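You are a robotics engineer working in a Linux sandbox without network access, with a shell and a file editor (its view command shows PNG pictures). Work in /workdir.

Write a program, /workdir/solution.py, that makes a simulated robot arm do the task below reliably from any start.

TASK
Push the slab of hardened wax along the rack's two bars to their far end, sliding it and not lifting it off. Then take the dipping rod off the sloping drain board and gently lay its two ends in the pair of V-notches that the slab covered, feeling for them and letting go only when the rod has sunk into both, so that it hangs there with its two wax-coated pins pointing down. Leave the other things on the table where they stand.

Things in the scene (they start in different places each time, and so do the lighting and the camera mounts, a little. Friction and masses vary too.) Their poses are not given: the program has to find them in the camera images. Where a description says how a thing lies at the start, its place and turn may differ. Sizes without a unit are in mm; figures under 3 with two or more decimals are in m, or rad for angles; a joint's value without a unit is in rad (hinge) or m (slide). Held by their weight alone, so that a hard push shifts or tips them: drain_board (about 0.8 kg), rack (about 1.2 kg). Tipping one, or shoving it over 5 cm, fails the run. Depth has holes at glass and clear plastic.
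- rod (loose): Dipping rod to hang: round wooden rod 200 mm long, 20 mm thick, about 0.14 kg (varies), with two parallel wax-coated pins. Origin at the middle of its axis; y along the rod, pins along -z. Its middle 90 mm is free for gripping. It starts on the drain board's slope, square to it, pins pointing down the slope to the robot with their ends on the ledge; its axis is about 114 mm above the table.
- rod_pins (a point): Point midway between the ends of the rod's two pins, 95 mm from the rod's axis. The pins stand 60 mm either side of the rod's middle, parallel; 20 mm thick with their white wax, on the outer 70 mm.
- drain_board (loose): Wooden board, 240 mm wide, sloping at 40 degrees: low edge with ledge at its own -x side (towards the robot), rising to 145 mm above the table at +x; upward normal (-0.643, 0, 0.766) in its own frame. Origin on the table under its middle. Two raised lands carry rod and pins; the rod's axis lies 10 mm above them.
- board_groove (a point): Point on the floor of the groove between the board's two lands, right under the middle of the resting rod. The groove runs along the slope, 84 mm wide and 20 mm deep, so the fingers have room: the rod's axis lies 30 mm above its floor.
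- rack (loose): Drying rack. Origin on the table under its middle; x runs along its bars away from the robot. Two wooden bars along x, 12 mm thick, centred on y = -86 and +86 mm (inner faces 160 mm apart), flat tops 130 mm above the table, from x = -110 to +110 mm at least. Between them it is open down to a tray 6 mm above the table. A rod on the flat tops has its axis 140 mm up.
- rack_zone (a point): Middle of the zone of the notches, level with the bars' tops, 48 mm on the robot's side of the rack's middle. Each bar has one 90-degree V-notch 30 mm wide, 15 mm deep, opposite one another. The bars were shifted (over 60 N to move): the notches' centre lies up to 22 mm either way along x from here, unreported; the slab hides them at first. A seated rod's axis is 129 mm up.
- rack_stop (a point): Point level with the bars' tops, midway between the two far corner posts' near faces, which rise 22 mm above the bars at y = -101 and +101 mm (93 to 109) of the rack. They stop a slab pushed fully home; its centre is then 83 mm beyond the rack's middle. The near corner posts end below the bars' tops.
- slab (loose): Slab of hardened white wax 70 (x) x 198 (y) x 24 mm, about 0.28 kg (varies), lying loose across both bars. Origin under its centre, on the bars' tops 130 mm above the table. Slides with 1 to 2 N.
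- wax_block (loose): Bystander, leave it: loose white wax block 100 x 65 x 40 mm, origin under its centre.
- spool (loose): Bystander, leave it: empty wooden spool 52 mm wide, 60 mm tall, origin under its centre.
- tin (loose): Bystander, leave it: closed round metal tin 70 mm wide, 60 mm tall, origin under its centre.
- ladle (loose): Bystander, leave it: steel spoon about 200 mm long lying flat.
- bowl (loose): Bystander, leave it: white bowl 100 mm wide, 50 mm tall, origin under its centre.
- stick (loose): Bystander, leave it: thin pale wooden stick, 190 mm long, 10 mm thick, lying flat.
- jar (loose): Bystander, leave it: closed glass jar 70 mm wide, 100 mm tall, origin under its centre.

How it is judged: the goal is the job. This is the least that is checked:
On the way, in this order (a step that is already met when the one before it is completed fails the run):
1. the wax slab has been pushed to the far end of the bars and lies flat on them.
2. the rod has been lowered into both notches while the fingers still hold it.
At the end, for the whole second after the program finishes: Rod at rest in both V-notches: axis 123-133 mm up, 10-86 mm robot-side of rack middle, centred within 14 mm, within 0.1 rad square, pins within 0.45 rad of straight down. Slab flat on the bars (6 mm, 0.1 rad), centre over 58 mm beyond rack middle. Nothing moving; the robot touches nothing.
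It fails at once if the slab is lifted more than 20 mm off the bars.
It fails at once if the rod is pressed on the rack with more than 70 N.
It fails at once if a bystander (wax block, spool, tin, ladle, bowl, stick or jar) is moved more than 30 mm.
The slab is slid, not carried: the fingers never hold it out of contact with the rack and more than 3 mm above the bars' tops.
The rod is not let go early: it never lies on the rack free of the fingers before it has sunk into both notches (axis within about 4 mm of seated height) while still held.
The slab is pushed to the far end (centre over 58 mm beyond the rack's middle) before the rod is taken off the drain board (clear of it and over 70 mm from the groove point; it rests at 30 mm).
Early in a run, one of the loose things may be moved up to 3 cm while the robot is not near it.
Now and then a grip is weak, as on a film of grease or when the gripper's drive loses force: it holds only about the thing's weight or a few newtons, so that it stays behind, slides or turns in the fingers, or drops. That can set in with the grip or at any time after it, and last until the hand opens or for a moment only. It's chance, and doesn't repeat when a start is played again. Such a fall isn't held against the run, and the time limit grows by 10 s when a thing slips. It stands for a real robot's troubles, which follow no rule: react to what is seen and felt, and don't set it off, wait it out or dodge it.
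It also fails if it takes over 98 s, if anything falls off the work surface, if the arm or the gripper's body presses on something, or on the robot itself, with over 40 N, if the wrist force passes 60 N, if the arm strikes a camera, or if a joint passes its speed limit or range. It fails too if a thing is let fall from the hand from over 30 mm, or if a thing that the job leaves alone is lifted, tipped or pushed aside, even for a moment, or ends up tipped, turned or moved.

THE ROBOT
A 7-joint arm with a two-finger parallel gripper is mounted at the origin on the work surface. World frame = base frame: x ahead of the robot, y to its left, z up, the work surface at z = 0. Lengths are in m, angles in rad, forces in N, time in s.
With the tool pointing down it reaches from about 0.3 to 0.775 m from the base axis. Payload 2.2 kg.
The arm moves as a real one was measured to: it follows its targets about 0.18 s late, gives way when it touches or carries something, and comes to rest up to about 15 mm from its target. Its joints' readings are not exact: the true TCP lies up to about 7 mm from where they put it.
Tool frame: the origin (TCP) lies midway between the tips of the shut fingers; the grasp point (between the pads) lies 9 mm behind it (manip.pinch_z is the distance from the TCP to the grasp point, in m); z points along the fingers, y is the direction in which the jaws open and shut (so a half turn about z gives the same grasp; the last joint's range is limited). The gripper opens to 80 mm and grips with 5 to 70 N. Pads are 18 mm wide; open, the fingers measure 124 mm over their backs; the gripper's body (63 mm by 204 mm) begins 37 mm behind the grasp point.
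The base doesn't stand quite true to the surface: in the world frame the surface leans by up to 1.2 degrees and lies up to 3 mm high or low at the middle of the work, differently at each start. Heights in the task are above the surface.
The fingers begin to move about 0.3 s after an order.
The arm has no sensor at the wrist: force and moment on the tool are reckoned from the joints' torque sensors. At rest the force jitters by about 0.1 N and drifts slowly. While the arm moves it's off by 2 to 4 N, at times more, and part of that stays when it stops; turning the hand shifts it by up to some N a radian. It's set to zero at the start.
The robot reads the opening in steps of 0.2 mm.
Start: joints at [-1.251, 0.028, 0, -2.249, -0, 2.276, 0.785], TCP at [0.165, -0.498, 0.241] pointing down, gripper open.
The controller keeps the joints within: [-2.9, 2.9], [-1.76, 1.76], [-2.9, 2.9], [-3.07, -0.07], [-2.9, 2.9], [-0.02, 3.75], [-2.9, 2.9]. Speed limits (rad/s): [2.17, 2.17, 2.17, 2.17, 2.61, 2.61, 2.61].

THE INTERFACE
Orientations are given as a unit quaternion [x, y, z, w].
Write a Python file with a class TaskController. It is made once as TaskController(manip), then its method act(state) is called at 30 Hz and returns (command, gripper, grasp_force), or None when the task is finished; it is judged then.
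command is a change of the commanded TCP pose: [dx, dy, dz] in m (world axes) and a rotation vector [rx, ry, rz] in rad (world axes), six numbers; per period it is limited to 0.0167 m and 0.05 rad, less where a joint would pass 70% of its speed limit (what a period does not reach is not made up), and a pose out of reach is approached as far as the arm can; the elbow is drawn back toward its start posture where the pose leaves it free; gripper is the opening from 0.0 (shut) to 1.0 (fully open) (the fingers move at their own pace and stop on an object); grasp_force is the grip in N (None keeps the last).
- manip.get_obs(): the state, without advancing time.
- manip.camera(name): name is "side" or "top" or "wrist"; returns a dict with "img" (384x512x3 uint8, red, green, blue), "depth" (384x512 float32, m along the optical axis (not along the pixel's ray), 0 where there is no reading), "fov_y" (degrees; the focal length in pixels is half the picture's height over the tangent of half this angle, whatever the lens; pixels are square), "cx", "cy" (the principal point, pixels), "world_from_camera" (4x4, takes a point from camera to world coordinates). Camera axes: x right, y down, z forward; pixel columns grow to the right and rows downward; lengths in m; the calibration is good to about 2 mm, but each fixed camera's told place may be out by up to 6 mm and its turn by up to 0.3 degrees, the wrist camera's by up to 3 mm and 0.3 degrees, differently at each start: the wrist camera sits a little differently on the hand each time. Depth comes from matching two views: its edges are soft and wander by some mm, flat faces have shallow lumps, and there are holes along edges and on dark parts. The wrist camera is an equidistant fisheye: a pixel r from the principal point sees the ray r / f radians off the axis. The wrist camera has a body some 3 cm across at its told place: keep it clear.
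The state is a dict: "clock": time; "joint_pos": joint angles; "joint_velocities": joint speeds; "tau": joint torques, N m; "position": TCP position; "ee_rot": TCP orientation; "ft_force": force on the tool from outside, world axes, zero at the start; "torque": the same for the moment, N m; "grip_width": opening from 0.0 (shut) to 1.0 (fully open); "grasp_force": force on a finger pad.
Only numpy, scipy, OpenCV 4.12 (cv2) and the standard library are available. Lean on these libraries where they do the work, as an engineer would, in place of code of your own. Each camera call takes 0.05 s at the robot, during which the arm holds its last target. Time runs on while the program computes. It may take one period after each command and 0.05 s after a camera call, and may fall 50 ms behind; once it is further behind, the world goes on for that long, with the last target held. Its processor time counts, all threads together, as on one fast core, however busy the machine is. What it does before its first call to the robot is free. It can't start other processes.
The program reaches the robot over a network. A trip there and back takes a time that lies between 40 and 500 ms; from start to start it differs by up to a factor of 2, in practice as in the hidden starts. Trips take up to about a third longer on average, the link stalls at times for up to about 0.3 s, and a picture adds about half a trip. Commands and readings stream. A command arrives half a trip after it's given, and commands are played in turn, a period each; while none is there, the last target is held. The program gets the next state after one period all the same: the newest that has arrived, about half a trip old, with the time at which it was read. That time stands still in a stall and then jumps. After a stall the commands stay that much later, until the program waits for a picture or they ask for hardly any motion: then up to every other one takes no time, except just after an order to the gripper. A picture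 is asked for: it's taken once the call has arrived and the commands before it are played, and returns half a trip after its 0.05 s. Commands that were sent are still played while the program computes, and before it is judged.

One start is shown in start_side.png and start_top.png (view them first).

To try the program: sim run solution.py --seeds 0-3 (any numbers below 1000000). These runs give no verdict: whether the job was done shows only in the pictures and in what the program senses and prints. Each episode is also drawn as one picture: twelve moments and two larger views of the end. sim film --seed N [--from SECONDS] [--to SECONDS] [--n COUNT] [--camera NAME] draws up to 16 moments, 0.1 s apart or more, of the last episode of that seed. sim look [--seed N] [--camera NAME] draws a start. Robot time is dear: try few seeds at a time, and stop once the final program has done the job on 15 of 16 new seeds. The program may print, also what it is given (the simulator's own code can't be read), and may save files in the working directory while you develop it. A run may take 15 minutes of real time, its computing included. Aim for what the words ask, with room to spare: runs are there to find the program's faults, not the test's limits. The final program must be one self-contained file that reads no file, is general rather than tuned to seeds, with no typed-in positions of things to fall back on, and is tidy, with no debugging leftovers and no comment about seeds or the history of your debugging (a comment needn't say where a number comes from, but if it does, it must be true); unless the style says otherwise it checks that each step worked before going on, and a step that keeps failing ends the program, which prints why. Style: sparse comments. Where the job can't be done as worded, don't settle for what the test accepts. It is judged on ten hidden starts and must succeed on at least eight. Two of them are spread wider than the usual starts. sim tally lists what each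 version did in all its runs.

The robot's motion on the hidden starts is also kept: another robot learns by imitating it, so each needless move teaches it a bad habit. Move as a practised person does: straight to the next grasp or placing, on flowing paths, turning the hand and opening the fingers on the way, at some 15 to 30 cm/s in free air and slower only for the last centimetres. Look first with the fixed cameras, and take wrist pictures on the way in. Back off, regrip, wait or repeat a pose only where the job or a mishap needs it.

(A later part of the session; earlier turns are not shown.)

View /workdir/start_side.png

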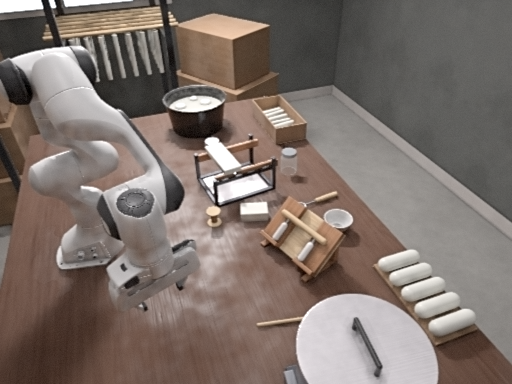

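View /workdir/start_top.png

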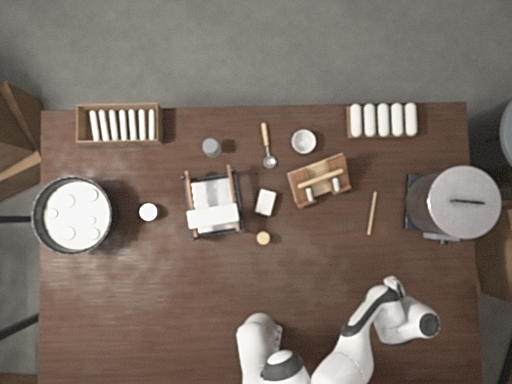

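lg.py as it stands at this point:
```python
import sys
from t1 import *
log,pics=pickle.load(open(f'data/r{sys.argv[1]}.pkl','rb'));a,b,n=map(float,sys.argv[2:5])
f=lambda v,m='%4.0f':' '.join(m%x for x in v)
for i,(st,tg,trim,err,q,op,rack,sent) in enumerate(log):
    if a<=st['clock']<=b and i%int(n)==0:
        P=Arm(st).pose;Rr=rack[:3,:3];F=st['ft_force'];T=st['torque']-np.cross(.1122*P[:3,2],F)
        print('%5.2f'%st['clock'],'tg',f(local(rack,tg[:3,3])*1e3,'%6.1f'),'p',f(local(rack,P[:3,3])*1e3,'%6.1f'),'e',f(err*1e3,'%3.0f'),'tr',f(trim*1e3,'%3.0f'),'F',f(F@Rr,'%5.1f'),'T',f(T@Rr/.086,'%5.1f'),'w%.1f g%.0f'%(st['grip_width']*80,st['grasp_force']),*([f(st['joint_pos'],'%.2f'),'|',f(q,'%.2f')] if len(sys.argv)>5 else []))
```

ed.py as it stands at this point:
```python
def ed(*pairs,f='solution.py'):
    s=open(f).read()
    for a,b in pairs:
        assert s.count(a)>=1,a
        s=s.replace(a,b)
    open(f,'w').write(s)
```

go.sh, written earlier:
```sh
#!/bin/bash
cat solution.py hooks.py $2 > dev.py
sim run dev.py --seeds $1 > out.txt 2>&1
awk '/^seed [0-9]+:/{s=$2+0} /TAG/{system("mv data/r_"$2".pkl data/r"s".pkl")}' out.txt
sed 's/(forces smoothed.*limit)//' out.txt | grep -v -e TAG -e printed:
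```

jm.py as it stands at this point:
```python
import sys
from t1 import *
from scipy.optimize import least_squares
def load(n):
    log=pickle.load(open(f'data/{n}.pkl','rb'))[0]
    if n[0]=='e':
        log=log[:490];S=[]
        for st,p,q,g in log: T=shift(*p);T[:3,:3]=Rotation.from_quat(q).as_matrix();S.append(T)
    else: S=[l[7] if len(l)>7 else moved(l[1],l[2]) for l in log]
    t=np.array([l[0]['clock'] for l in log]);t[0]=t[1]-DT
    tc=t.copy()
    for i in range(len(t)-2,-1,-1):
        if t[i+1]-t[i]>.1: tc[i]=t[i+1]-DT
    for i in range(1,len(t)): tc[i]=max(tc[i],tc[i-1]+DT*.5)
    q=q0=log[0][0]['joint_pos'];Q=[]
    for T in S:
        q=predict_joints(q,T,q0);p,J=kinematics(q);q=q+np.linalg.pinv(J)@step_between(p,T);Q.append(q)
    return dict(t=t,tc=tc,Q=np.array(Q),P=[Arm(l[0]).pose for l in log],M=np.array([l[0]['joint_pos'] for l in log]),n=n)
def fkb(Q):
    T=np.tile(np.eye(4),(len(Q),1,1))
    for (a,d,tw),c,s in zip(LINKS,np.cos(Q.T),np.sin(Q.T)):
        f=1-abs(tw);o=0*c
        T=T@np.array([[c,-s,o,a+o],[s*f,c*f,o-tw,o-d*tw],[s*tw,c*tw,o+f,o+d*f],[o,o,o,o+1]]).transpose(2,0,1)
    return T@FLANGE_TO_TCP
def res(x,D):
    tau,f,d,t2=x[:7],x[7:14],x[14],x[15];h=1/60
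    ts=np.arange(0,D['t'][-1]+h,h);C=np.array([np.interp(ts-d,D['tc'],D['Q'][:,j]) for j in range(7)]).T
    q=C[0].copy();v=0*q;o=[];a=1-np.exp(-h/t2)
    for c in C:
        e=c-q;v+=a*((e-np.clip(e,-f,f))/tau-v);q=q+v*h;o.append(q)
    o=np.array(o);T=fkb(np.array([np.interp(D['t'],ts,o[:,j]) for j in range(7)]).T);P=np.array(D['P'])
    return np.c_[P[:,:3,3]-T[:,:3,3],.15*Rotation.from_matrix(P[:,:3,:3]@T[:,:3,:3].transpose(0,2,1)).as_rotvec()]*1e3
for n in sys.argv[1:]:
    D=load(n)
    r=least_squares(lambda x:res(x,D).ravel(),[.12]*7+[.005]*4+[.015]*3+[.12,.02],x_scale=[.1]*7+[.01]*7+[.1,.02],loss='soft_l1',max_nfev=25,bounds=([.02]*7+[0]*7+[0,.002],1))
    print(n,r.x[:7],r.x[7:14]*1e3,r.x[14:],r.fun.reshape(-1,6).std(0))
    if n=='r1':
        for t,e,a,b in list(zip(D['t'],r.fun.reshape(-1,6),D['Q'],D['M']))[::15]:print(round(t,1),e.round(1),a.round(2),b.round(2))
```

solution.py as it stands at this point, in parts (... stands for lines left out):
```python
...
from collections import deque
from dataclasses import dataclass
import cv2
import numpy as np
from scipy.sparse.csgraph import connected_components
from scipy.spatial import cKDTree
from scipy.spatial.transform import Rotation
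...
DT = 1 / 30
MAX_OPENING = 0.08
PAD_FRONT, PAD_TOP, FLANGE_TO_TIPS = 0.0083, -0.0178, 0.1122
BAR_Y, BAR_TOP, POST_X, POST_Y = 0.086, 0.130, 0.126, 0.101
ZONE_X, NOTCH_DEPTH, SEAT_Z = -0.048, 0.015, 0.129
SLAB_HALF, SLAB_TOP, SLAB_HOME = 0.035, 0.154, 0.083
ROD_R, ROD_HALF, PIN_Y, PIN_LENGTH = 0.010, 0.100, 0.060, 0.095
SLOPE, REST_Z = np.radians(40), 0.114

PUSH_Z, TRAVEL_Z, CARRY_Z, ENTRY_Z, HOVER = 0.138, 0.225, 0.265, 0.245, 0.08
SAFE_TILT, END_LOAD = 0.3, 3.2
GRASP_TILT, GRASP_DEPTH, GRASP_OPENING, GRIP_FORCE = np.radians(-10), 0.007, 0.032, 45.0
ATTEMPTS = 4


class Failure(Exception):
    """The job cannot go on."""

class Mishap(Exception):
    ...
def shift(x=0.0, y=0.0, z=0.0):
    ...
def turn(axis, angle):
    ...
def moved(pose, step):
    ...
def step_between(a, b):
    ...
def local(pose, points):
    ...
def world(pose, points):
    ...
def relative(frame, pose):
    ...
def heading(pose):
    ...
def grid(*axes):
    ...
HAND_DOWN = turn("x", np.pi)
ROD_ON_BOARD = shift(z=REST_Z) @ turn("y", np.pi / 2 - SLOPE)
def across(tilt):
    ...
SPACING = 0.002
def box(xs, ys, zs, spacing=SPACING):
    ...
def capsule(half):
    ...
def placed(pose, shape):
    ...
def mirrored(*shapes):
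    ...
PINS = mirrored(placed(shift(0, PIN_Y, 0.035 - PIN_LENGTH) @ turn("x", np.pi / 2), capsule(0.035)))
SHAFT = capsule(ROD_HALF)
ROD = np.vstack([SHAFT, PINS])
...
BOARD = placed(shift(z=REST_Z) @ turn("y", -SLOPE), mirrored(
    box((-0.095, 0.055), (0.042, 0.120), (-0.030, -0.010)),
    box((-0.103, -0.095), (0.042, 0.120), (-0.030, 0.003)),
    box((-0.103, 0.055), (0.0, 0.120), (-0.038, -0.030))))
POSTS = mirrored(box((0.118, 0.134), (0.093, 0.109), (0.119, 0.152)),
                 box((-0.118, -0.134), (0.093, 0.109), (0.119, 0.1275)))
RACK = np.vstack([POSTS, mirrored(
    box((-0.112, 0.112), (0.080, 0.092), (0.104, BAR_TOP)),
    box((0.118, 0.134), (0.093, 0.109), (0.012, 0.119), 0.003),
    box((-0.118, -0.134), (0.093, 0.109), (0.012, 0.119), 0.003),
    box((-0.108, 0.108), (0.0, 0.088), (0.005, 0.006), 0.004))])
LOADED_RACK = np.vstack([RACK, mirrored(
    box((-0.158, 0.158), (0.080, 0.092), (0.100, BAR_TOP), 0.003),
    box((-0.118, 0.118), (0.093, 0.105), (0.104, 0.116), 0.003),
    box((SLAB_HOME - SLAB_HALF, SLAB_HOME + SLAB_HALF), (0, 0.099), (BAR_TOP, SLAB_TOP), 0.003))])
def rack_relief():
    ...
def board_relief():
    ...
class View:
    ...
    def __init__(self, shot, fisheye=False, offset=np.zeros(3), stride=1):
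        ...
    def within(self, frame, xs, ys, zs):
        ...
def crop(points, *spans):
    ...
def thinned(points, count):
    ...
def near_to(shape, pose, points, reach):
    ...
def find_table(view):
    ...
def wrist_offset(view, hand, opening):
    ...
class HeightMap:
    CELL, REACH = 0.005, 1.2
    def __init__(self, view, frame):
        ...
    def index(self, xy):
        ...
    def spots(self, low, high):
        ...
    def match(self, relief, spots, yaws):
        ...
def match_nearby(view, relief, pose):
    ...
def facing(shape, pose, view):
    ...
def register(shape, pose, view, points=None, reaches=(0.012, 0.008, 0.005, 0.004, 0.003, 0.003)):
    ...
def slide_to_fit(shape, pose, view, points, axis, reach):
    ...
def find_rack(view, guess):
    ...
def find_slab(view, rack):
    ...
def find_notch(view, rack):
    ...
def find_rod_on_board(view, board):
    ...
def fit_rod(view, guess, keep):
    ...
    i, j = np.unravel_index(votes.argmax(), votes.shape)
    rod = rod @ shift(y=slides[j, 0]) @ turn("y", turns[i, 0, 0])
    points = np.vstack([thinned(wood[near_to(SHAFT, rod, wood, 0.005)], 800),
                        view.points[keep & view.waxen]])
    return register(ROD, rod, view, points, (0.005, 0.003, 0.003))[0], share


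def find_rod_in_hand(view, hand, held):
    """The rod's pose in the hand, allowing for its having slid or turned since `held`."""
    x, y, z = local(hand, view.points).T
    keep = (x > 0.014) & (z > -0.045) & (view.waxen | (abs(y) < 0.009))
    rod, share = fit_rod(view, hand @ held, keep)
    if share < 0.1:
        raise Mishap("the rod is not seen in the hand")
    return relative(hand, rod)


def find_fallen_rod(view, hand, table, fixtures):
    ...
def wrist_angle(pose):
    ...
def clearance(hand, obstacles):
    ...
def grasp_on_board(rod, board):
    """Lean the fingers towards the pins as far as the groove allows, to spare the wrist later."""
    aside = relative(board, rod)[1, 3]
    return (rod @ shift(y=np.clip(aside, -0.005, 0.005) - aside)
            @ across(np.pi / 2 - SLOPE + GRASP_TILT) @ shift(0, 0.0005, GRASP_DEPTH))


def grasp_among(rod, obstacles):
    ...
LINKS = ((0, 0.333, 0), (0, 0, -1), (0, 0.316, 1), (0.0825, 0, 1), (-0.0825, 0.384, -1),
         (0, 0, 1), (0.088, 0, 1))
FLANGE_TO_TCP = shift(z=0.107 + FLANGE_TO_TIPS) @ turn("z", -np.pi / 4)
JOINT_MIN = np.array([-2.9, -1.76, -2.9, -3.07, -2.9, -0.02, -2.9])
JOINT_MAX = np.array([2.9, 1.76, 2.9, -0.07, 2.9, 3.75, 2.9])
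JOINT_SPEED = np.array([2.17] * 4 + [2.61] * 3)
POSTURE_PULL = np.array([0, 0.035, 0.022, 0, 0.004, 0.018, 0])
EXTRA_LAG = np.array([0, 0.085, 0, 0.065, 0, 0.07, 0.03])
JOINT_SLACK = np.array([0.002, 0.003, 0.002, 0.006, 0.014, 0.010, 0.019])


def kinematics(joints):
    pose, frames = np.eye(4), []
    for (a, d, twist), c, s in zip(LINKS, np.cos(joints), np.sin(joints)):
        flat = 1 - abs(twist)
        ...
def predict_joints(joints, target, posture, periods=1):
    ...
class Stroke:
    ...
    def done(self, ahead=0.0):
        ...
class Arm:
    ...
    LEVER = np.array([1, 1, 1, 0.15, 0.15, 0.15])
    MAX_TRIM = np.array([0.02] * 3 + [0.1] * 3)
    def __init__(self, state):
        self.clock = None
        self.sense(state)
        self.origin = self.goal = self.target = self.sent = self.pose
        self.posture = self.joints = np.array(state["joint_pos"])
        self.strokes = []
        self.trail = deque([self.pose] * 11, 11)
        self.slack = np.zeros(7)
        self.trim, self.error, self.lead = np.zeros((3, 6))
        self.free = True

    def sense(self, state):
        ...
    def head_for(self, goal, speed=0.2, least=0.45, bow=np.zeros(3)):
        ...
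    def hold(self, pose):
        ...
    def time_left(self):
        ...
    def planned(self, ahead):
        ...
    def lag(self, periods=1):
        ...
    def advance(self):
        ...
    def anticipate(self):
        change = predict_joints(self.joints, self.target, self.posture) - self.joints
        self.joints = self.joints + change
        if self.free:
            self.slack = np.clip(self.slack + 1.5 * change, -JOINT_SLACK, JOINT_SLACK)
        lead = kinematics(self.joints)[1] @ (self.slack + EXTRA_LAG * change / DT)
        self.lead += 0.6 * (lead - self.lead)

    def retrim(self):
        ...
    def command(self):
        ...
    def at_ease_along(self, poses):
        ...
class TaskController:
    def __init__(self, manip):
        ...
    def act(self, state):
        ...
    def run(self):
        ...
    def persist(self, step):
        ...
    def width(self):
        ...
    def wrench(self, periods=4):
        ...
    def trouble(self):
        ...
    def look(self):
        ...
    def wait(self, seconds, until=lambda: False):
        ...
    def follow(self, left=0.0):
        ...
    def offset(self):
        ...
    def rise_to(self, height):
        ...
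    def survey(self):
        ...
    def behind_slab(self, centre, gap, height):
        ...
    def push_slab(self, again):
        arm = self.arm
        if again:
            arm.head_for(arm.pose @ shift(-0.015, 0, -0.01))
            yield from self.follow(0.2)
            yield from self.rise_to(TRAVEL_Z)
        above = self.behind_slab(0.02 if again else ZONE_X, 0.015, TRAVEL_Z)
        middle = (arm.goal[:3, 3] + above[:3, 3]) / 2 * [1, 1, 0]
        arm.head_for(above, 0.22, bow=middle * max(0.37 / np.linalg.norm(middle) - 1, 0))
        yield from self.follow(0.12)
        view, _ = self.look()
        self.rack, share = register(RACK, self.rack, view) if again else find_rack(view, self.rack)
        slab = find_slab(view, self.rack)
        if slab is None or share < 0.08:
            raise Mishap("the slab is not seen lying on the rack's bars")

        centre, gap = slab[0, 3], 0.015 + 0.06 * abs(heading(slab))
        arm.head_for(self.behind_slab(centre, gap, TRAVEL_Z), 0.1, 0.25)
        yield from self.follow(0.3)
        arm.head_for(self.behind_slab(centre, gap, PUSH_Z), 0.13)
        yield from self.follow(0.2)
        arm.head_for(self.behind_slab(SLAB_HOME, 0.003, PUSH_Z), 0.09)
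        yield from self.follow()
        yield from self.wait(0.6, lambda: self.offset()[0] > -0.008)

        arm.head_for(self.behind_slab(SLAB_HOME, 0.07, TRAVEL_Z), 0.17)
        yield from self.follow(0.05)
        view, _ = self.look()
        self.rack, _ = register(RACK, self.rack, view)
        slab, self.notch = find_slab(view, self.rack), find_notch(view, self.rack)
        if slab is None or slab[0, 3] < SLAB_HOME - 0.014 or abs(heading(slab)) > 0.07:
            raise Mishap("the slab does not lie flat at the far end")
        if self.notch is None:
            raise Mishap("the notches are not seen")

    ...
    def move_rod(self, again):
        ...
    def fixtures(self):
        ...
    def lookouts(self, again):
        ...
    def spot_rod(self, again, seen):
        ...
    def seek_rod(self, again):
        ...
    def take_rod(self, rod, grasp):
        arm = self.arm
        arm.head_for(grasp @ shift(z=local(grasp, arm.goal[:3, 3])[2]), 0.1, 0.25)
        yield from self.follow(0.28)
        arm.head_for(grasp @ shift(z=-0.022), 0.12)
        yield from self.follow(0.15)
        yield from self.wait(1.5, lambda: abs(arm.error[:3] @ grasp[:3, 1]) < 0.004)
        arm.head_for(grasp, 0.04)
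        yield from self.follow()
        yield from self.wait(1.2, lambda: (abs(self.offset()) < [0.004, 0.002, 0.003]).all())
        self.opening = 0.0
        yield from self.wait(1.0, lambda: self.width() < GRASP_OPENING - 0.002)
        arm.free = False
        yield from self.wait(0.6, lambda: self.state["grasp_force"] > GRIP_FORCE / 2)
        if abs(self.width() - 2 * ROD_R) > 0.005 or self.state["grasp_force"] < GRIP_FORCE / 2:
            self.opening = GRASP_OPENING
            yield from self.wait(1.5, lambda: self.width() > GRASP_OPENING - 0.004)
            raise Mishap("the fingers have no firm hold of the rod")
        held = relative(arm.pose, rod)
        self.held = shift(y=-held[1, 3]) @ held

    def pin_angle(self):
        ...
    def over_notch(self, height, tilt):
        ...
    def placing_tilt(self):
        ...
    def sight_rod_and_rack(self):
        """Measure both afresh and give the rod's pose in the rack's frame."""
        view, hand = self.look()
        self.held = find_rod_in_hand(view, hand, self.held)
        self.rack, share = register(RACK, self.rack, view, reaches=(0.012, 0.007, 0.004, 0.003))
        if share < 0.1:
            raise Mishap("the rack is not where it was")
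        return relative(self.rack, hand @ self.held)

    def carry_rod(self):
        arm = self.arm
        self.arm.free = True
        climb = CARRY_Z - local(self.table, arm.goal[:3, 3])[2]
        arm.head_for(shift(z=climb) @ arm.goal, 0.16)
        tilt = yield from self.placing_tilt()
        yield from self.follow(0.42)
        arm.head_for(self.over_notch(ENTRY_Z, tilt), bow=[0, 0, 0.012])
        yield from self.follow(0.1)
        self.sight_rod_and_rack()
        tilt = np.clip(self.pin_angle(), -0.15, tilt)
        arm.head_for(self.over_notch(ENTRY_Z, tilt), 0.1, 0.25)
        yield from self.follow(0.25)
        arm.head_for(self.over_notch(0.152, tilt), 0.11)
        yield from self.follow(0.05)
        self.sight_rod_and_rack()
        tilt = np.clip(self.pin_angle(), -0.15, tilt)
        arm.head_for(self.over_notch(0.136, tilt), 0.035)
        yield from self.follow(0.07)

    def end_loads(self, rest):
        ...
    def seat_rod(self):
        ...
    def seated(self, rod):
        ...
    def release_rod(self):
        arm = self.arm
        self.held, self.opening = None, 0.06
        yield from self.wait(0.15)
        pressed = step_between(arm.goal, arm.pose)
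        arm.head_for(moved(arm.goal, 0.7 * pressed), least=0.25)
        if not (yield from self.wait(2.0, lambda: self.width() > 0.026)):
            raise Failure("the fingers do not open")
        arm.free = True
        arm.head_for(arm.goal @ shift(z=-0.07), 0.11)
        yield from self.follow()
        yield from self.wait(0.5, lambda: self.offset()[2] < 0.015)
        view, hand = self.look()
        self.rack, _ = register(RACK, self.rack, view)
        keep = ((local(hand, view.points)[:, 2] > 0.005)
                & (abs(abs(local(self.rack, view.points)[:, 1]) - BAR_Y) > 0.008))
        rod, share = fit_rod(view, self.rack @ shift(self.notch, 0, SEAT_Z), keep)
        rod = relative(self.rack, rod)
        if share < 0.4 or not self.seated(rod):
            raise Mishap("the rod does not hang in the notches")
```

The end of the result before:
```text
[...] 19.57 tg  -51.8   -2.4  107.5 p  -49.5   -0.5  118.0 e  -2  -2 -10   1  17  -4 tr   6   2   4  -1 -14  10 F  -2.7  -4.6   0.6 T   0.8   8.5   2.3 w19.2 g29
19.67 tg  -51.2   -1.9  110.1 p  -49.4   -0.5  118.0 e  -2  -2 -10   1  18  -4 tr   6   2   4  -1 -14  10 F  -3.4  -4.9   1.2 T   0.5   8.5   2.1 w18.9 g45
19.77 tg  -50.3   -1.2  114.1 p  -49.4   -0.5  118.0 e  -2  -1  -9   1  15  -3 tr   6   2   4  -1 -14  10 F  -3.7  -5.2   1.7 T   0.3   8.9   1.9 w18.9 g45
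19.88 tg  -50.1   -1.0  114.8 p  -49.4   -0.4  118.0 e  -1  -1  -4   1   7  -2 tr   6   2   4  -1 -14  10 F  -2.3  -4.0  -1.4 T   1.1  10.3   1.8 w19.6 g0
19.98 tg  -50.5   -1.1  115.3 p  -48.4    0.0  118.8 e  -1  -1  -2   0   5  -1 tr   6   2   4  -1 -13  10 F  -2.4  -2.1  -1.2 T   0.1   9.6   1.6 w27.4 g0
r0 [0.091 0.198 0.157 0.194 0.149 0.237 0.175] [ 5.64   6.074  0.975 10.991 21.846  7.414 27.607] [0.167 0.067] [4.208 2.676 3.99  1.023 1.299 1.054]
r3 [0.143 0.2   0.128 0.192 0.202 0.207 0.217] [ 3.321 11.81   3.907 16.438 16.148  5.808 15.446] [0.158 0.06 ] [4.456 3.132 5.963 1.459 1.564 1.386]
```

```bash
cd /workdir; sed -i 's/^for n in sys.argv\[1:\]:/for n in sys.argv[1:] if __name__=="__main__" else []:/' jm.py; cat > jm2.py <<'E'
from jm import *
from scipy.ndimage import gaussian_filter1d as gf
from scipy.spatial.transform import Slerp
def prep(n,tmax=99):
    log=pickle.load(open(f'data/{n}.pkl','rb'))[0]
    if n[0]=='e':
        log=log[:490];S=[]
        for st,p,q,g in log: T=shift(*p);T[:3,:3]=Rotation.from_quat(q).as_matrix();S.append(T)
    else: S=[l[7] for l in log]
    S=np.array(S);t=np.array([l[0]['clock'] for l in log]);q=np.array([l[0]['joint_pos'] for l in log]);v=np.array([l[0]['joint_velocities'] for l in log])
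    bad=np.r_[True,abs(np.diff(t)-DT)>.012];ok=np.convolve(bad,np.ones(12))[2:len(t)+2]==0
    ok&=(np.array([l[0]['position'][2] for l in log])>.135)&(t<tmax)
    s=np.zeros(7);H=[]
    for dq in np.diff(q,axis=0,prepend=q[:1]): s=np.clip(s+dq/.001,-1,1);H.append(s)
    return dict(S=S,t=t,q=q,v=v,a=np.gradient(gf(v,1,axis=0),axis=0)*30,ok=ok,H=np.array(H),sl=Slerp(np.arange(len(t)),Rotation.from_matrix(S[:,:3,:3])))
def res(x,d,D):
    T=fkb(D['q']+x[:7]*D['v']+x[7:14]*D['H']+x[14:21]*D['a']);i=np.clip(np.arange(len(T))-d*30,0,None)
    p=np.array([np.interp(i,np.arange(len(T)),D['S'][:,k,3]) for k in range(3)]).T
    return np.c_[p-T[:,:3,3],.15*(D['sl'](i)*Rotation.from_matrix(T[:,:3,:3]).inv()).as_rotvec()]*1e3
def fit(Ds):
    x0=np.r_[[.15]*7,[.008]*7,[.005]*7,[.17]*len(Ds)];sc=np.r_[[.1]*7,[.01]*7,[.01]*7,[.1]*len(Ds)]
    r=least_squares(lambda x:np.concatenate([res(x,x[21+k],D)[D['ok']].ravel() for k,D in enumerate(Ds)]+[(x-x0)/sc*2]),x0,x_scale=sc,loss='soft_l1')
    print(r.x[:7],r.x[7:14]*1e3,r.x[14:21]*1e3,r.x[21:],r.fun.std());return r.x
Ds=[prep(n) for n in sys.argv[1:]]
for D in Ds: fit([D])
x=fit(Ds)
for k in(2,5):
  D=Ds[k];e=res(x,x[21+k],D)
  for i in np.nonzero(D['ok'])[0][::12]: print('%.1f'%D['t'][i],e[i].round(1),D['v'][i].round(2))
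E
OMP_NUM_THREADS=1 python3 jm2.py ex0 ex1 r0 r1 r2 r3
```

```text
[-0.129 -0.08  -0.128 -0.088 -0.089 -0.096 -0.095] [-0.954  5.281  0.874  4.547  9.263 11.841 17.904] [ 4.644  2.044  7.713 -1.576  6.844 -4.666 -3.488] [0.412] 2.3135620617068273
[-0.023  0.037 -0.016  0.033 -0.05   0.021  0.007] [ 3.51   3.988  1.139  4.761 11.163  9.995 13.799] [-2.1    0.464  0.04  -4.678 -0.222 -7.105 -8.079] [0.3] 2.5413027526762337
[-0.102 -0.003 -0.007  0.007 -0.039  0.014 -0.006] [ 1.353  7.566 -3.966  4.623 19.055  4.077 15.576] [  0.891  -6.661   7.243  -2.86   -1.553 -10.166  -2.971] [0.351] 3.234877651766188
[ 0.001  0.046 -0.016  0.039 -0.007  0.044  0.021] [ 2.993  0.603  2.274  1.855 11.82   4.162 13.376] [-0.458 -0.79  -1.982  2.901 -1.906 -1.416 -7.964] [0.289] 3.010318033862116
[-0.007  0.073  0.01   0.081  0.046  0.079  0.07 ] [ 3.355  5.284  4.086  5.025 13.867  7.644 17.371] [ 0.691 -1.03  -0.954  3.746 -1.73  -3.987 -2.134] [0.291] 3.9732241564645943
[-0.055  0.007 -0.064  0.007  0.017 -0.001  0.033] [ 5.951 15.003  5.964 13.617  8.155  2.975 10.15 ] [ -3.057  -6.814   3.687  -4.289  -1.988  -7.989 -12.903] [0.333] 3.5814470751428926
[-0.044  0.012 -0.046  0.014 -0.031  0.012 -0.013] [ 2.4    4.37   1.985  3.549 11.59   6.795 16.92 ] [-0.518 -3.147  0.736 -1.374 -2.713 -5.376 -6.236] [0.318 0.321 0.33  0.321 0.348 0.338] 3.345790119625083
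0.6 [-2.2 -0.1  1.  -0.5 -0.2 -2.1] [ 0.07 -0.06  0.08 -0.1  -0.    0.   -0.2 ]
1.0 [-5.3  2.3  2.3 -1.7 -3.1 -1.7] [ 0.33 -0.37  0.22 -0.45  0.01  0.07 -0.48]
1.4 [-9.8  0.2  0.4 -0.7 -2.9 -0.8] [ 0.51 -0.19  0.22 -0.24  0.11  0.06 -0.51]
2.4 [-1.6 -1.1  3.5  1.6 -1.  -2.2] [-0.    0.3  -0.07 -0.25 -0.06  0.57 -0.13]
2.8 [-3.3  0.7  2.1 -0.   0.9 -0.6] [ 0.06  0.22 -0.06  0.05 -0.08  0.2   0.04]
3.2 [ 1.1 -2.1 -4.1  0.5  1.2  0.6] [ 0.15  0.2  -0.01  0.31 -0.1  -0.13  0.22]
3.6 [ 2.6 -2.9 -4.1  0.1  1.5  0.4] [ 0.16  0.28 -0.04  0.4  -0.08 -0.13  0.18]
4.0 [ 3.9 -3.4 -3.2 -0.5  1.1  0.4] [ 0.12  0.17 -0.05  0.24 -0.03 -0.08  0.08]
4.4 [ 4.2 -3.4 -0.8 -0.4  1.  -0.2] [ 0.02 -0.01 -0.03 -0.   -0.   -0.04 -0.  ]
5.4 [-0.1 -1.1 -0.4  1.2 -2.6 -0.9] [ 0.17 -0.    0.07 -0.05  0.12 -0.02 -0.33]
5.8 [-0.5 -4.3  4.4  1.4 -2.2 -0.7] [ 0.37  0.    0.22  0.    0.14 -0.11 -0.49]
6.2 [ 3.2 -5.8  0.9  2.9  0.6 -0.2] [ 0.33  0.34  0.17  0.24  0.01 -0.04 -0.42]
9.9 [-6.5  0.3 11.   1.9  0.5 -0.6] [ 0.02 -0.49 -0.03  0.1   0.04 -0.55  0.  ]
10.3 [-3.2 -7.4  2.2  1.4 -0.7  2.1] [ 0.   -0.41 -0.18 -0.02 -0.05 -0.19 -0.37]
10.7 [-14.5 -14.    0.4   0.3  -2.3   3.5] [-0.2  -0.24 -0.39 -0.53 -0.13  0.76 -1.02]
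11.1 [-12.5  -6.    2.3   2.   -2.9   3.8] [-0.07  0.   -0.47 -0.25  0.22  0.57 -1.13]
12.1 [ 3.  -0.4  7.1 -0.7 -2.4  1.5] [ 0.19  0.51  0.   -0.    1.13  0.39 -0.96]
13.1 [ 6.  -3.8  1.4 -0.9 -1.5  0.8] [-0.16  0.13  0.19  0.06  0.18  0.04 -0.14]
0.7 [-2.1 -0.3  1.4 -0.5 -0.2 -0.6] [ 0.03 -0.    0.04 -0.02  0.    0.    0.  ]
1.1 [-3.4  2.   2.2 -2.1 -1.4 -1.7] [ 0.14 -0.3   0.12 -0.35 -0.    0.05  0.  ]
1.4 [-5.   0.3  1.3 -2.2 -2.1  0.1] [ 0.29 -0.39  0.2  -0.43  0.11  0.05  0.1 ]
1.8 [-6.   1.   0.7 -2.4 -2.5  0.5] [ 0.49 -0.34  0.25 -0.33  0.2   0.    0.14]
2.2 [-10.   -2.   -0.3  -1.6  -1.8   0.6] [ 0.62 -0.1   0.29 -0.08  0.2   0.    0.26]
2.6 [-4.9 -3.6 -1.7  0.6  0.2  1. ] [0.55 0.07 0.29 0.1  0.05 0.08 0.33]
3.0 [-0.9 -5.1 -4.9  0.6  2.  -0.3] [ 0.37  0.4   0.2   0.33 -0.17  0.06  0.31]
3.5 [ 1.1 -3.  -3.2  0.2  1.2 -0.1] [ 0.31  0.37  0.02  0.33 -0.28  0.    0.27]
4.4 [ 6.1  2.6  3.3  0.1 -0.8  0. ] [ 0.19  0.56 -0.25  0.   -0.32  0.4   0.21]
5.0 [ 2.2  0.6 -2.9 -0.2  0.3 -1. ] [ 0.11  0.11 -0.17  0.28 -0.03 -0.15 -0.07]
5.5 [ 2.3  0.8 -3.7 -0.2  0.6  0.5] [ 0.05  0.27 -0.16  0.44  0.   -0.16 -0.13]
5.8 [ 3.2  3.6 -3.2  2.   1.2 -0.3] [ 0.04  0.21 -0.09  0.35  0.   -0.13 -0.07]
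6.2 [ 6.9  2.4 -0.3  1.1  0.3  1.4] [ 0.06  0.01 -0.06  0.02  0.05 -0.01 -0.04]
7.2 [ 1.1 -0.1  3.6  3.1 -2.9  0.1] [-0.    0.   -0.12 -0.07  0.07 -0.   -0.48]
8.1 [ 5.  -5.8  1.5  3.6  0.6  6.4] [-0.24  0.02 -0.08  0.09  0.03 -0.15 -1.18]
8.5 [ 7.1 -8.4 -1.2  2.5  0.9  7.4] [-0.24  0.19 -0.06  0.24  0.   -0.16 -1.22]
8.9 [ 6.9 -9.7 -1.2  1.6  1.3  6.9] [-0.26  0.27 -0.03  0.33 -0.12 -0.15 -1.18]
9.3 [  7.1 -10.2  -1.    1.6   1.4   6.2] [-0.23  0.31 -0.01  0.38 -0.14 -0.1  -1.05]
12.8 [ -8.6   2.7 -10.6   1.5   2.3   1.7] [ 0.02 -0.45  0.    0.05 -0.   -0.44 -0.  ]
13.7 [-14.8   4.3   1.2   0.8   0.9   0.6] [ 0.2  -0.45  0.13 -0.81  0.07  0.76  0.51]
14.1 [-16.9   1.2   1.8   1.4   1.   -1.5] [ 0.26 -0.41  0.23 -0.79 -0.1   0.88  0.83]
14.5 [-10.4  -4.9   3.5  -1.5  -0.6  -0. ] [ 0.09 -0.08  0.23 -0.29 -0.7   0.43  1.14]
14.9 [-6.3 -2.7  3.2 -0.3 -1.5  0.3] [ 0.   -0.    0.16 -0.04 -0.95  0.1   1.18]
15.9 [ 6.8 -1.1  6.1 -1.4 -2.8 -1.5] [ 0.08  0.22 -0.08  0.03 -0.4   0.1   0.41]
16.8 [ 6.   1.   4.8 -0.9 -2.5  0.9] [ 0.08  0.05 -0.07  0.02 -0.19 -0.    0.19]
20.7 [-8.5 -7.9  0.5 -2.1  1.  -0.1] [ 0.09 -0.46 -0.   -0.34  0.44 -0.   -0.34]
```

```bash
cd /workdir; sed -i '/^Ds=/,$d' jm2.py; cat > jm3.py <<'E'
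from jm2 import *
from scipy.signal import lfilter
Ds=[prep(n) for n in 'ex0 ex1 r0 r1 r2 r3'.split()]
def dahl(q,L):
    s=np.zeros(7);H=[]
    for dq in np.diff(q,axis=0,prepend=q[:1]): s=s+(np.sign(dq)-s)*(1-np.exp(-abs(dq)/L));H.append(s)
    return np.array(H)
lp=lambda v,T:lfilter([DT/T],[1,DT/T-1],v,axis=0)
for D,n in zip(Ds,'ex0 ex1 r0 r1 r2 r3'.split()):
    tau=np.array([l[0]['tau'] for l in pickle.load(open(f'data/{n}.pkl','rb'))[0]])[:len(D['q'])]
    D['J']=np.array([kinematics(q)[1] for q in D['q']])*Arm.LEVER[:,None]*1e3
    D['F']=dict(v=D['v'],H=D['H'],a=D['a'],d01=dahl(D['q'],.01),d05=dahl(D['q'],.05),d2=dahl(D['q'],.2),l2=lp(D['v'],.2),l5=lp(D['v'],.5),l15=lp(D['v'],1.5),th=np.tanh(D['v']/.03),th2=np.tanh(D['v']/.15),q=D['q']-D['q'][0],ld=abs(gf(tau,3,axis=0))*D['H']/20,vv=D['v']*abs(D['v']))
    D['e']=res(np.zeros(21),.32,D)
def go(names,pr=False):
    A=[];b=[]
    for D in Ds:
        X=np.concatenate([D['J']*D['F'][n][:,None] for n in names],2);V=np.einsum('tij,tj->ti',D['J'],D['v'])
        Pm=np.eye(6)-V[:,:,None]*V[:,None]/((V*V).sum(1)+100)[:,None,None]
        A.append((Pm@X)[D['ok']].reshape(-1,X.shape[2]));b.append((Pm@D['e'][...,None])[D['ok']].ravel())
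    if pr:
        for a,c in zip(A,b): x=np.linalg.lstsq(a,c)[0];print((x*1e3).round(0),(c-a@x).std())
    A=np.vstack(A);b=np.concatenate(b);x=np.linalg.lstsq(A,b)[0]
    if pr: print(b.reshape(-1,6).std(0));print(x.reshape(-1,7)*1e3)
    return (b-A@x).reshape(-1,6).std(0)
sel=['v']
for k in range(4):
    r=sorted((np.linalg.norm(go(sel+[n])).round(2),n) for n in Ds[0]['F'] if n not in sel);print(r[:5]);sel.append(r[0][1]);print(sel,go(sel,k<2))
E
OMP_NUM_THREADS=1 python3 jm3.py
```

```text
[(np.float64(6.22), 'H'), (np.float64(6.27), 'd01'), (np.float64(6.39), 'th'), (np.float64(6.43), 'th2'), (np.float64(6.45), 'ld')]
[ 41. 132.  11. 119. 146.  91.  73.  -2.   6.   1.   6.   7.  16.  18.] 2.003618108609318
[ 41. 104.  32.  96.  13.  67.  30.  -2.   7.  -3.   7.  10.  16.  15.] 2.3339522092765974
[-42.   8. -26.  46. -24.  26.   6.   3.  14.   4.   6.  16.   9.  19.] 2.647777563930167
[196. 265. 166. 263. 169. 263. 199.   2.   1.   2.   3.  14.   6.  13.] 2.540940316482231
[ 65. 167. 104. 180. 129. 161. 150.   5.   9.   6.   8.  16.  15.  21.] 3.1035270513611715
[ 35. 107.  40. 109.  33.  85.  53.  -0.  11.  -1.   9.  15.   3.  14.] 2.595826547208133
[6.149 3.52  2.422 1.838 1.903 2.628]
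[[ 43.412 119.438  39.898 124.74   47.802 109.298  68.535]
 [  1.833   5.317   1.981   5.024  11.561  10.303  17.055]]
['v', 'H'] [4.357 2.134 2.869 1.418 1.777 1.307]
[(np.float64(5.91), 'l15'), (np.float64(5.97), 'l5'), (np.float64(6.03), 'th2'), (np.float64(6.06), 'vv'), (np.float64(6.09), 'd2')]
[  8.  86. -41.  71. 105.  40.  21.   0.   5.   1.   5.   8.  15.  13. -26.  62.  33.  82. -78.  78.  87.] 1.886855329466677
[  8.  64. -21.  47. -10.  15. -22.  -2.   6.  -4.   5.   8.  14.  14.  -5.  54.   1.  98.  31. 101.  18.] 2.065796789291239
[-61.  -2.  -3.  29. -26. -10. -10.   4.   7.   1.   5.  14.  11.  17. -10. 116. -49.  90.  56. 154.  42.] 2.293739452886603
[187. 228. 155. 236. 156. 229. 177.   3.  -2.   3.   3.  14.   6.  14.  -3. 115. -17.  83.  26. 109.  26.] 2.3055461593643467
[  1.  65.  31.  89.  53.  65.  70.   4.   7.   8.   8.  14.  14.  21.  38. 125. -83. 106.  42. 148.  16.] 2.7337990393528337
[17. 85. 38. 92.  4. 55. 40. -2.  4. -0.  7. 15.  5. 14. 19. 98. -3. 60. 47. 64.  6.] 2.276794563389794
[6.149 3.52  2.422 1.838 1.903 2.628]
[[ -9.537  44.763 -12.205  56.077 -13.783  35.129   7.373]
 [  1.334   3.341   2.731   4.082  11.563  10.179  16.848]
 [  8.913  95.578 -18.512  83.98   30.211  92.113  14.069]]
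['v', 'H', 'l15'] [4.03  2.023 2.708 1.452 1.814 1.382]
[(np.float64(5.77), 'th2'), (np.float64(5.79), 'vv'), (np.float64(5.81), 'th'), (np.float64(5.82), 'ld'), (np.float64(5.84), 'a')]
['v', 'H', 'l15', 'th2'] [3.931 1.958 2.612 1.478 1.779 1.361]
[(np.float64(5.67), 'ld'), (np.float64(5.7), 'd2'), (np.float64(5.71), 'a'), (np.float64(5.71), 'd05'), (np.float64(5.71), 'th')]
['v', 'H', 'l15', 'th2', 'ld'] [3.902 1.893 2.49  1.454 1.757 1.392]
```

```bash
cd /workdir; python3 lg.py 3 10.4 13.5 5 | cut -c1-60,150-; python3 - <<'E'
from ed import ed
ed(('''EXTRA_LAG = np.array([0, 0.085, 0, 0.065, 0, 0.07, 0.03])
JOINT_SLACK = np.array([0.002, 0.003, 0.002, 0.006, 0.014, 0.010, 0.019])''',
'''EXTRA_LAG = np.array([0, 0.055, 0, 0.06, 0, 0.05, 0.02])
CREEP = np.array([0, 0.085, 0, 0.075, 0, 0.08, 0])
JOINT_SLACK = np.array([0.002, 0.004, 0.002, 0.005, 0.012, 0.010, 0.017])'''),
('self.slack = np.zeros(7)','self.slack, self.recent = np.zeros((2, 7))'),
('''        lead = kinematics(self.joints)[1] @ (self.slack + EXTRA_LAG * change / DT)
        self.lead += 0.6 * (lead - self.lead)''','''        self.recent += change - self.recent * DT
        lead = self.slack + EXTRA_LAG * change / DT + CREEP * self.recent
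        self.lead += 0.7 * (kinematics(self.joints)[1] @ lead - self.lead)'''),
('0.007, 0.032, 45.0','0.006, 0.031, 45.0'),('shift(0, 0.0005, GRASP_DEPTH)','shift(0, -0.001, GRASP_DEPTH)'),
('''        yield from self.wait(1.2, lambda: (abs(self.offset()) < [0.004, 0.002, 0.003]).all())''',
'''        yield from self.wait(1.2, lambda: self.state["grasp_force"] > 1
                             or (abs(self.offset()) < [0.005, 0.003, 0.004]).all())'''),
('SLAB_HOME, 0.003, PUSH_Z','SLAB_HOME, 0.002, PUSH_Z'),('self.offset()[0] > -0.008','self.offset()[0] > -0.006'),
('''def find_rod_in_hand(view, hand, held):''','''def off_rack(view, rack):
    """Which points belong to neither the rack nor the slab at its far end."""
    x, y, z = local(rack, view.points).T
    sides = (abs(y) > 0.077) & (z < BAR_TOP + 0.003)
    slab = (x > 0.025) & (z > BAR_TOP - 0.01) & (z < SLAB_TOP + 0.006)
    return (z > 0.018) & ~sides & ~slab


def find_rod_in_hand(view, hand, held, rack):'''),
('hand @ held, keep)','hand @ held, keep & off_rack(view, rack))'),
('''        self.held = find_rod_in_hand(view, hand, self.held)
''',''),
('''where it was")
''','''where it was")
        self.held = find_rod_in_hand(view, hand, self.held, self.rack)
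'''),
('''        keep = ((local(hand, view.points)[:, 2] > 0.005)
                & (abs(abs(local(self.rack, view.points)[:, 1]) - BAR_Y) > 0.008))''','''        keep = (local(hand, view.points)[:, 2] > 0.005) & off_rack(view, self.rack)'''),
('self.over_notch(0.136, tilt)','self.over_notch(0.135, tilt)'))
E
./go.sh 1-6
```

```text
10.51 tg  108.6 -395.8  104.1 p  114.0 -394.2  107.1 e  -5  .0 g0
10.68 tg  108.5 -395.8  103.6 p  113.2 -394.8  104.1 e  -5  .0 g0
10.83 tg  108.5 -395.8  103.6 p  113.0 -395.0  103.2 e  -5  .0 g2
11.01 tg  108.5 -395.8  103.6 p  113.0 -395.0  103.3 e  -5  .0 g1
11.17 tg  108.5 -395.8  103.6 p  112.9 -395.0  103.3 e  -5  .0 g1
11.34 tg  108.5 -395.8  103.6 p  112.8 -395.0  103.2 e  -4  .0 g1
11.51 tg  108.5 -395.8  103.6 p  112.2 -395.4  102.7 e  -4  .0 g1
11.68 tg  108.5 -395.8  103.6 p  110.6 -396.3  101.4 e  -2  .0 g0
11.83 tg  108.5 -395.8  103.6 p  109.1 -396.9  100.2 e  -1  .0 g0
12.01 tg  108.5 -395.8  103.6 p  107.9 -396.8   99.6 e   1  .0 g0
12.18 tg  108.5 -395.8  103.6 p  107.7 -396.4  100.3 e   1  .7 g0
12.34 tg  108.7 -395.8  108.1 p  107.8 -395.9  101.2 e   1  .9 g45
12.51 tg  109.5 -395.7  132.1 p  108.0 -395.8  101.9 e   0  .2 g29
12.68 tg  110.9 -395.5  168.4 p  109.0 -396.2  116.9 e   0  .2 g29
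12.84 tg  112.2 -395.1  207.9 p  110.2 -396.0  155.7 e   0  .2 g29
12.99 tg  109.6 -385.6  241.8 p  110.4 -394.9  199.5 e   1  .2 g29
13.17 tg  101.5 -364.5  260.7 p  108.9 -391.9  242.9 e   1  .2 g29
13.34 tg   88.8 -334.1  262.8 p  107.6 -383.0  267.9 e  -2  .2 g29
seed 1: ran (17.97 s)
  peaks : {'wrist_N': 6.31, 'joint_speed': 0.47}
    top: rack [477.9 138.1   0. ] [-0.04   0.004  0.018] board [ 449.9 -170.    -0.8] [0.44  0.012 0.014]
     3.23 find_rack (71ms) [493.1 124.2   5.8] [-0.08  -0.011  0.003] 0.23
     3.23 find_slab (8ms) [-53.5   1.4 130. ] [0.04 0.   0.  ]
     6.22 find_slab (3ms) [ 87.4  -1.8 130. ] [-0.051  0.     0.   ]
     6.22 find_notch (0ms) -64.0 rack [489.4 124.2   4.2] [-0.035 -0.01   0.   ]
     8.98 find_rod_on_board (23ms) [  0.1   2.4 113.9] [ 0.002 -0.     0.869] board [ 463.6 -191.9    5.2] [ 0.435 -0.016  0.016]
          tilt 0.30
    12.68 find_rod_in_hand (55ms) hand in rod [ 6.8 -5.2 -7.7] [ 0.009 -0.002 -0.696] rod in rack [-63.  -18.7 246.6] [ 0.031 -0.01   0.414]
    13.63 find_rod_in_hand (78ms) hand in rod [ 6.7 -5.2 -7.7] [ 0.006 -0.002 -0.696] rod in rack [-71.6  -0.5 159.8] [-0.008  0.002  0.402]
    15.06 find_rod_in_hand (43ms) hand in rod [ 6.8 -5.1 -7.6] [ 0.    -0.011 -0.696] rod in rack [-62.3  -3.  130.5] [0.005 0.    0.392]
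    15.06 seated True [-62.3  -3.  130.5] [0.005 0.    0.392] loads [-0.9  1.7 -0.8  1.6]
    16.48 seated True [-64.   -2.7 129. ] [ 0.001  0.001 -0.143] loads [-0.9  1.7 -0.8  1.6]
    Done: the slab is at the far end and the rod hangs in both notches.
seed 2: ran (19.64 s)
  peaks : {'wrist_N': 6.46, 'joint_speed': 0.38}
    top: rack [ 477.1 -279.5    0.7] [-0.2    0.015 -0.004] board [560.  210.    7.9] [ 0.2    0.012 -0.009]
     1.68 find_rack (51ms) [ 463.6 -285.2   -2.1] [-0.178 -0.008 -0.004] 0.32
     1.68 find_slab (3ms) [-47.5   0.4 130. ] [0.01 0.   0.  ]
     4.67 find_slab (8ms) [ 79.8   0.1 130. ] [0.003 0.    0.   ]
     4.67 find_notch (2ms) -27.5 rack [ 466.7 -285.    -2.1] [-0.179 -0.006 -0.009]
     7.34 find_rod_on_board (23ms) [ -0.3   0.7 113.8] [0.    0.001 0.872] board [563.3 197.9   4.3] [ 0.167 -0.004 -0.027]
          tilt 0.38
    12.12 find_rod_in_hand (47ms) hand in rod [ 6.4 -2.2 -7.2] [-0.001 -0.013 -0.702] rod in rack [-35.8  14.  247. ] [ 0.002 -0.017  0.334]
    13.12 find_rod_in_hand (47ms) hand in rod [ 6.4 -2.1 -7.1] [ 0.    -0.014 -0.703] rod in rack [-36.8  -3.5 158.9] [-0.006 -0.01   0.343]
    16.32 find_rod_in_hand (63ms) hand in rod [ 6.4 -2.5 -7.1] [-0.021 -0.043 -0.703] rod in rack [-26.8  -0.1 129.9] [ 0.01  -0.01   0.291]
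    16.32 seated True [-26.8  -0.1 129.9] [ 0.01  -0.01   0.291] loads [-0.9  3.4 -1.   1.9]
    17.95 seated True [-28.2  -0.7 129.2] [ 0.003 -0.001  0.028] loads [-0.9  3.4 -1.   1.9]
    Done: the slab is at the far end and the rod hangs in both notches.
seed 3: ran (20.3 s)
  peaks : {'wrist_N': 6.69, 'joint_speed': 0.47}
    top: rack [557.5 214.3  -0.7] [-0.12   0.005 -0.02 ] board [ 619.9 -190.    -0.4] [ 0.28  -0.003 -0.02 ]
     3.72 find_rack (71ms) [574.8 210.8   4. ] [-0.134  0.007 -0.037] 0.22
     3.72 find_slab (12ms) [-48.1   1.2 130. ] [0.034 0.    0.   ]
     6.65 find_slab (8ms) [ 83.4  -0.3 130. ] [-0.007  0.     0.   ]
     6.65 find_notch (4ms) -57.5 rack [575.  209.4   2.2] [-0.138  0.004 -0.037]
     9.38 find_rod_on_board (24ms) [ -0.2  -1.6 113.8] [-0.003  0.001  0.871] board [ 628.4 -198.     1.2] [ 0.232 -0.026 -0.023]
          tilt 0.62
    14.11 find_rod_in_hand (63ms) hand in rod [ 3.5 -3.5 -5.9] [ 0.011  0.017 -0.473] rod in rack [-61.7 -21.5 242.4] [-0.013 -0.033 -0.112]
    15.24 find_rod_in_hand (39ms) hand in rod [ 3.4 -3.5 -5.8] [ 0.011  0.016 -0.473] rod in rack [-63.9  -0.  161.1] [-0.004  0.008  0.025]
    17.41 find_rod_in_hand (43ms) hand in rod [ 3.4 -3.7 -5.9] [ 0.012  0.016 -0.472] rod in rack [-58.   -0.1 129.2] [ 0.01  -0.002 -0.02 ]
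    17.41 seated True [-58.   -0.1 129.2] [ 0.01  -0.002 -0.02 ] loads [-1.   1.6 -1.7  2.2]
    18.80 seated True [-56.7   0.2 128.8] [-0.001  0.001 -0.02 ] loads [-1.   1.6 -1.7  2.2]
    Done: the slab is at the far end and the rod hangs in both notches.
seed 4: ran (20.07 s)
  peaks : {'wrist_N': 6.99, 'joint_speed': 0.36}
    top: rack [ 487.  -249.5    5. ] [-0.2   -0.007  0.013] board [519.9 290.    2.3] [-0.36  -0.009  0.012]
     1.77 find_rack (51ms) [ 490.2 -261.5    8.6] [-0.127 -0.022  0.006] 0.26
     1.77 find_slab (7ms) [-48.1  -0.4 130. ] [-0.012  0.     0.   ]
     4.80 find_slab (9ms) [ 79.    0.3 130. ] [0.007 0.    0.   ]
     4.80 find_notch (2ms) -27.0 rack [ 493.1 -262.     8.1] [-0.128 -0.024  0.005]
     7.78 find_rod_on_board (29ms) [ -0.    3.8 113.9] [0.    0.001 0.874] board [534.3 281.9   4.6] [-0.337 -0.011 -0.011]
          tilt 0.38
    12.63 find_rod_in_hand (71ms) hand in rod [ 6.1  3.2 -6.3] [ 0.001 -0.008 -0.701] rod in rack [-37.7   7.5 244.8] [-0.013  0.001  0.326]
    13.59 find_rod_in_hand (51ms) hand in rod [ 6.   3.2 -6.2] [-0.001 -0.008 -0.701] rod in rack [-34.6  -4.1 155.8] [ 0.002 -0.011  0.341]
    17.18 find_rod_in_hand (63ms) hand in rod [ 5.9  3.1 -6.5] [ 0.001 -0.001 -0.7  ] rod in rack [-27.   -1.6 128.9] [-0.    -0.001  0.294]
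    17.18 seated True [-27.   -1.6 128.9] [-0.    -0.001  0.294] loads [-0.8  2.7 -2.9  2.2]
    18.57 seated True [-27.5  -0.9 128.9] [0.003 0.    0.023] loads [-0.8  2.7 -2.9  2.2]
    Done: the slab is at the far end and the rod hangs in both notches.
seed 5: ran (23.17 s)
  peaks : {'wrist_N': 9.2, 'joint_speed': 0.46}
    top: rack [497.  290.4   5.1] [-0.2    0.018  0.003] board [ 550.  -230.    -4.2] [-0.28   0.017  0.005]
     4.07 find_rack (71ms) [502.6 292.9   8.3] [-0.186  0.015 -0.012] 0.28
     4.07 find_slab (8ms) [-47.7   1.  130. ] [0.03 0.   0.  ]
     7.17 find_slab (7ms) [ 83.8  -0.3 130. ] [-0.008  0.     0.   ]
     7.17 find_notch (3ms) -52.5 rack [503.1 292.1   6.6] [-0.186  0.015 -0.019]
    10.16 find_rod_on_board (39ms) [ -0.3   2.  114.1] [-0.001 -0.     0.867] board [ 556.3 -245.8   -2.3] [-0.294 -0.003 -0.007]
          tilt 0.62
    15.25 find_rod_in_hand (48ms) hand in rod [ 5.7 -3.1 -6.1] [ 0.     0.002 -0.699] rod in rack [-58.6  -6.8 241.1] [-0.019 -0.021  0.079]
    16.38 find_rod_in_hand (64ms) hand in rod [ 5.7 -3.2 -6.2] [-0.     0.003 -0.699] rod in rack [-57.7  -4.8 156.7] [-0.006 -0.011  0.101]
    20.03 find_rod_in_hand (52ms) hand in rod [ 5.8 -3.4 -6.3] [-0.021 -0.029 -0.686] rod in rack [-54.6   3.5 129.4] [ 0.008 -0.001  0.025]
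    20.03 seated True [-54.6   3.5 129.4] [ 0.008 -0.001  0.025] loads [-0.4  2.6  2.2  2.5]
    21.60 seated True [-52.5   5.  129.3] [-0.003 -0.001  0.023] loads [-0.4  2.6  2.2  2.5]
    Done: the slab is at the far end and the rod hangs in both notches.
seed 6: ran (21.28 s)
  peaks : {'wrist_N': 8.78, 'joint_speed': 0.38}
    top: rack [ 497.9 -131.9   12.4] [-0.04  -0.002  0.013] board [490.  180.   11.9] [-0.12  -0.003  0.013]
     2.12 find_rack (64ms) [ 511.8 -131.1    5.6] [-0.064 -0.013  0.013] 0.19
     2.12 find_slab (8ms) [-50.9   0.7 130. ] [0.019 0.    0.   ]
     5.23 find_slab (4ms) [ 83.5   0.2 130. ] [0.006 0.    0.   ]
     5.23 find_notch (3ms) None rack [ 514.  -131.2    5.3] [-0.067 -0.012  0.005]
    At 5.2 s: the notches are not seen.
     6.03 find_slab (3ms) [ 83.3   0.2 130. ] [0.005 0.    0.   ]
     8.11 find_slab (4ms) [ 83.2   0.2 130. ] [0.005 0.    0.   ]
     8.11 find_notch (3ms) -67.5 rack [ 514.2 -131.2    5.4] [-0.067 -0.012  0.004]
     9.87 find_rod_on_board (40ms) [ -0.3  -4.8 113.9] [-0.001  0.     0.873] board [497.9 185.3   5.7] [-0.099 -0.009 -0.002]
          tilt 0.30
    13.62 find_rod_in_hand (48ms) hand in rod [ 6.2 -0.3 -6.8] [ 0.    -0.009 -0.7  ] rod in rack [-68.   18.6 244.3] [-0.011 -0.004  0.418]
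    14.69 find_rod_in_hand (63ms) hand in rod [ 6.2 -0.4 -6.9] [ 0.    -0.009 -0.699] rod in rack [-75.3  -4.7 156.3] [-0.006 -0.002  0.407]
    18.28 find_rod_in_hand (43ms) hand in rod [ 6.  -0.2 -7. ] [ 0.011  0.005 -0.691] rod in rack [-67.2   1.3 129.3] [-0.006 -0.     0.378]
    18.28 seated True [-67.2   1.3 129.3] [-0.006 -0.     0.378] loads [-2.7  2.8 -2.3  2.3]
    19.79 seated True [-68.6  -0.4 129.3] [ 0.005 -0.001 -0.203] loads [-2.7  2.8 -2.3  2.3]
    Done: the slab is at the far end and the rod hangs in both notches.
seed 1 drawn, picture: /workdir/pics/film_26_1.png
seed 2 drawn, picture: /workdir/pics/film_26_2.png
seed 3 drawn, picture: /workdir/pics/film_26_3.png
seed 4 drawn, picture: /workdir/pics/film_26_4.png
seed 5 drawn, picture: /workdir/pics/film_26_5.png
seed 6 drawn, picture: /workdir/pics/film_26_6.png
6 run
```

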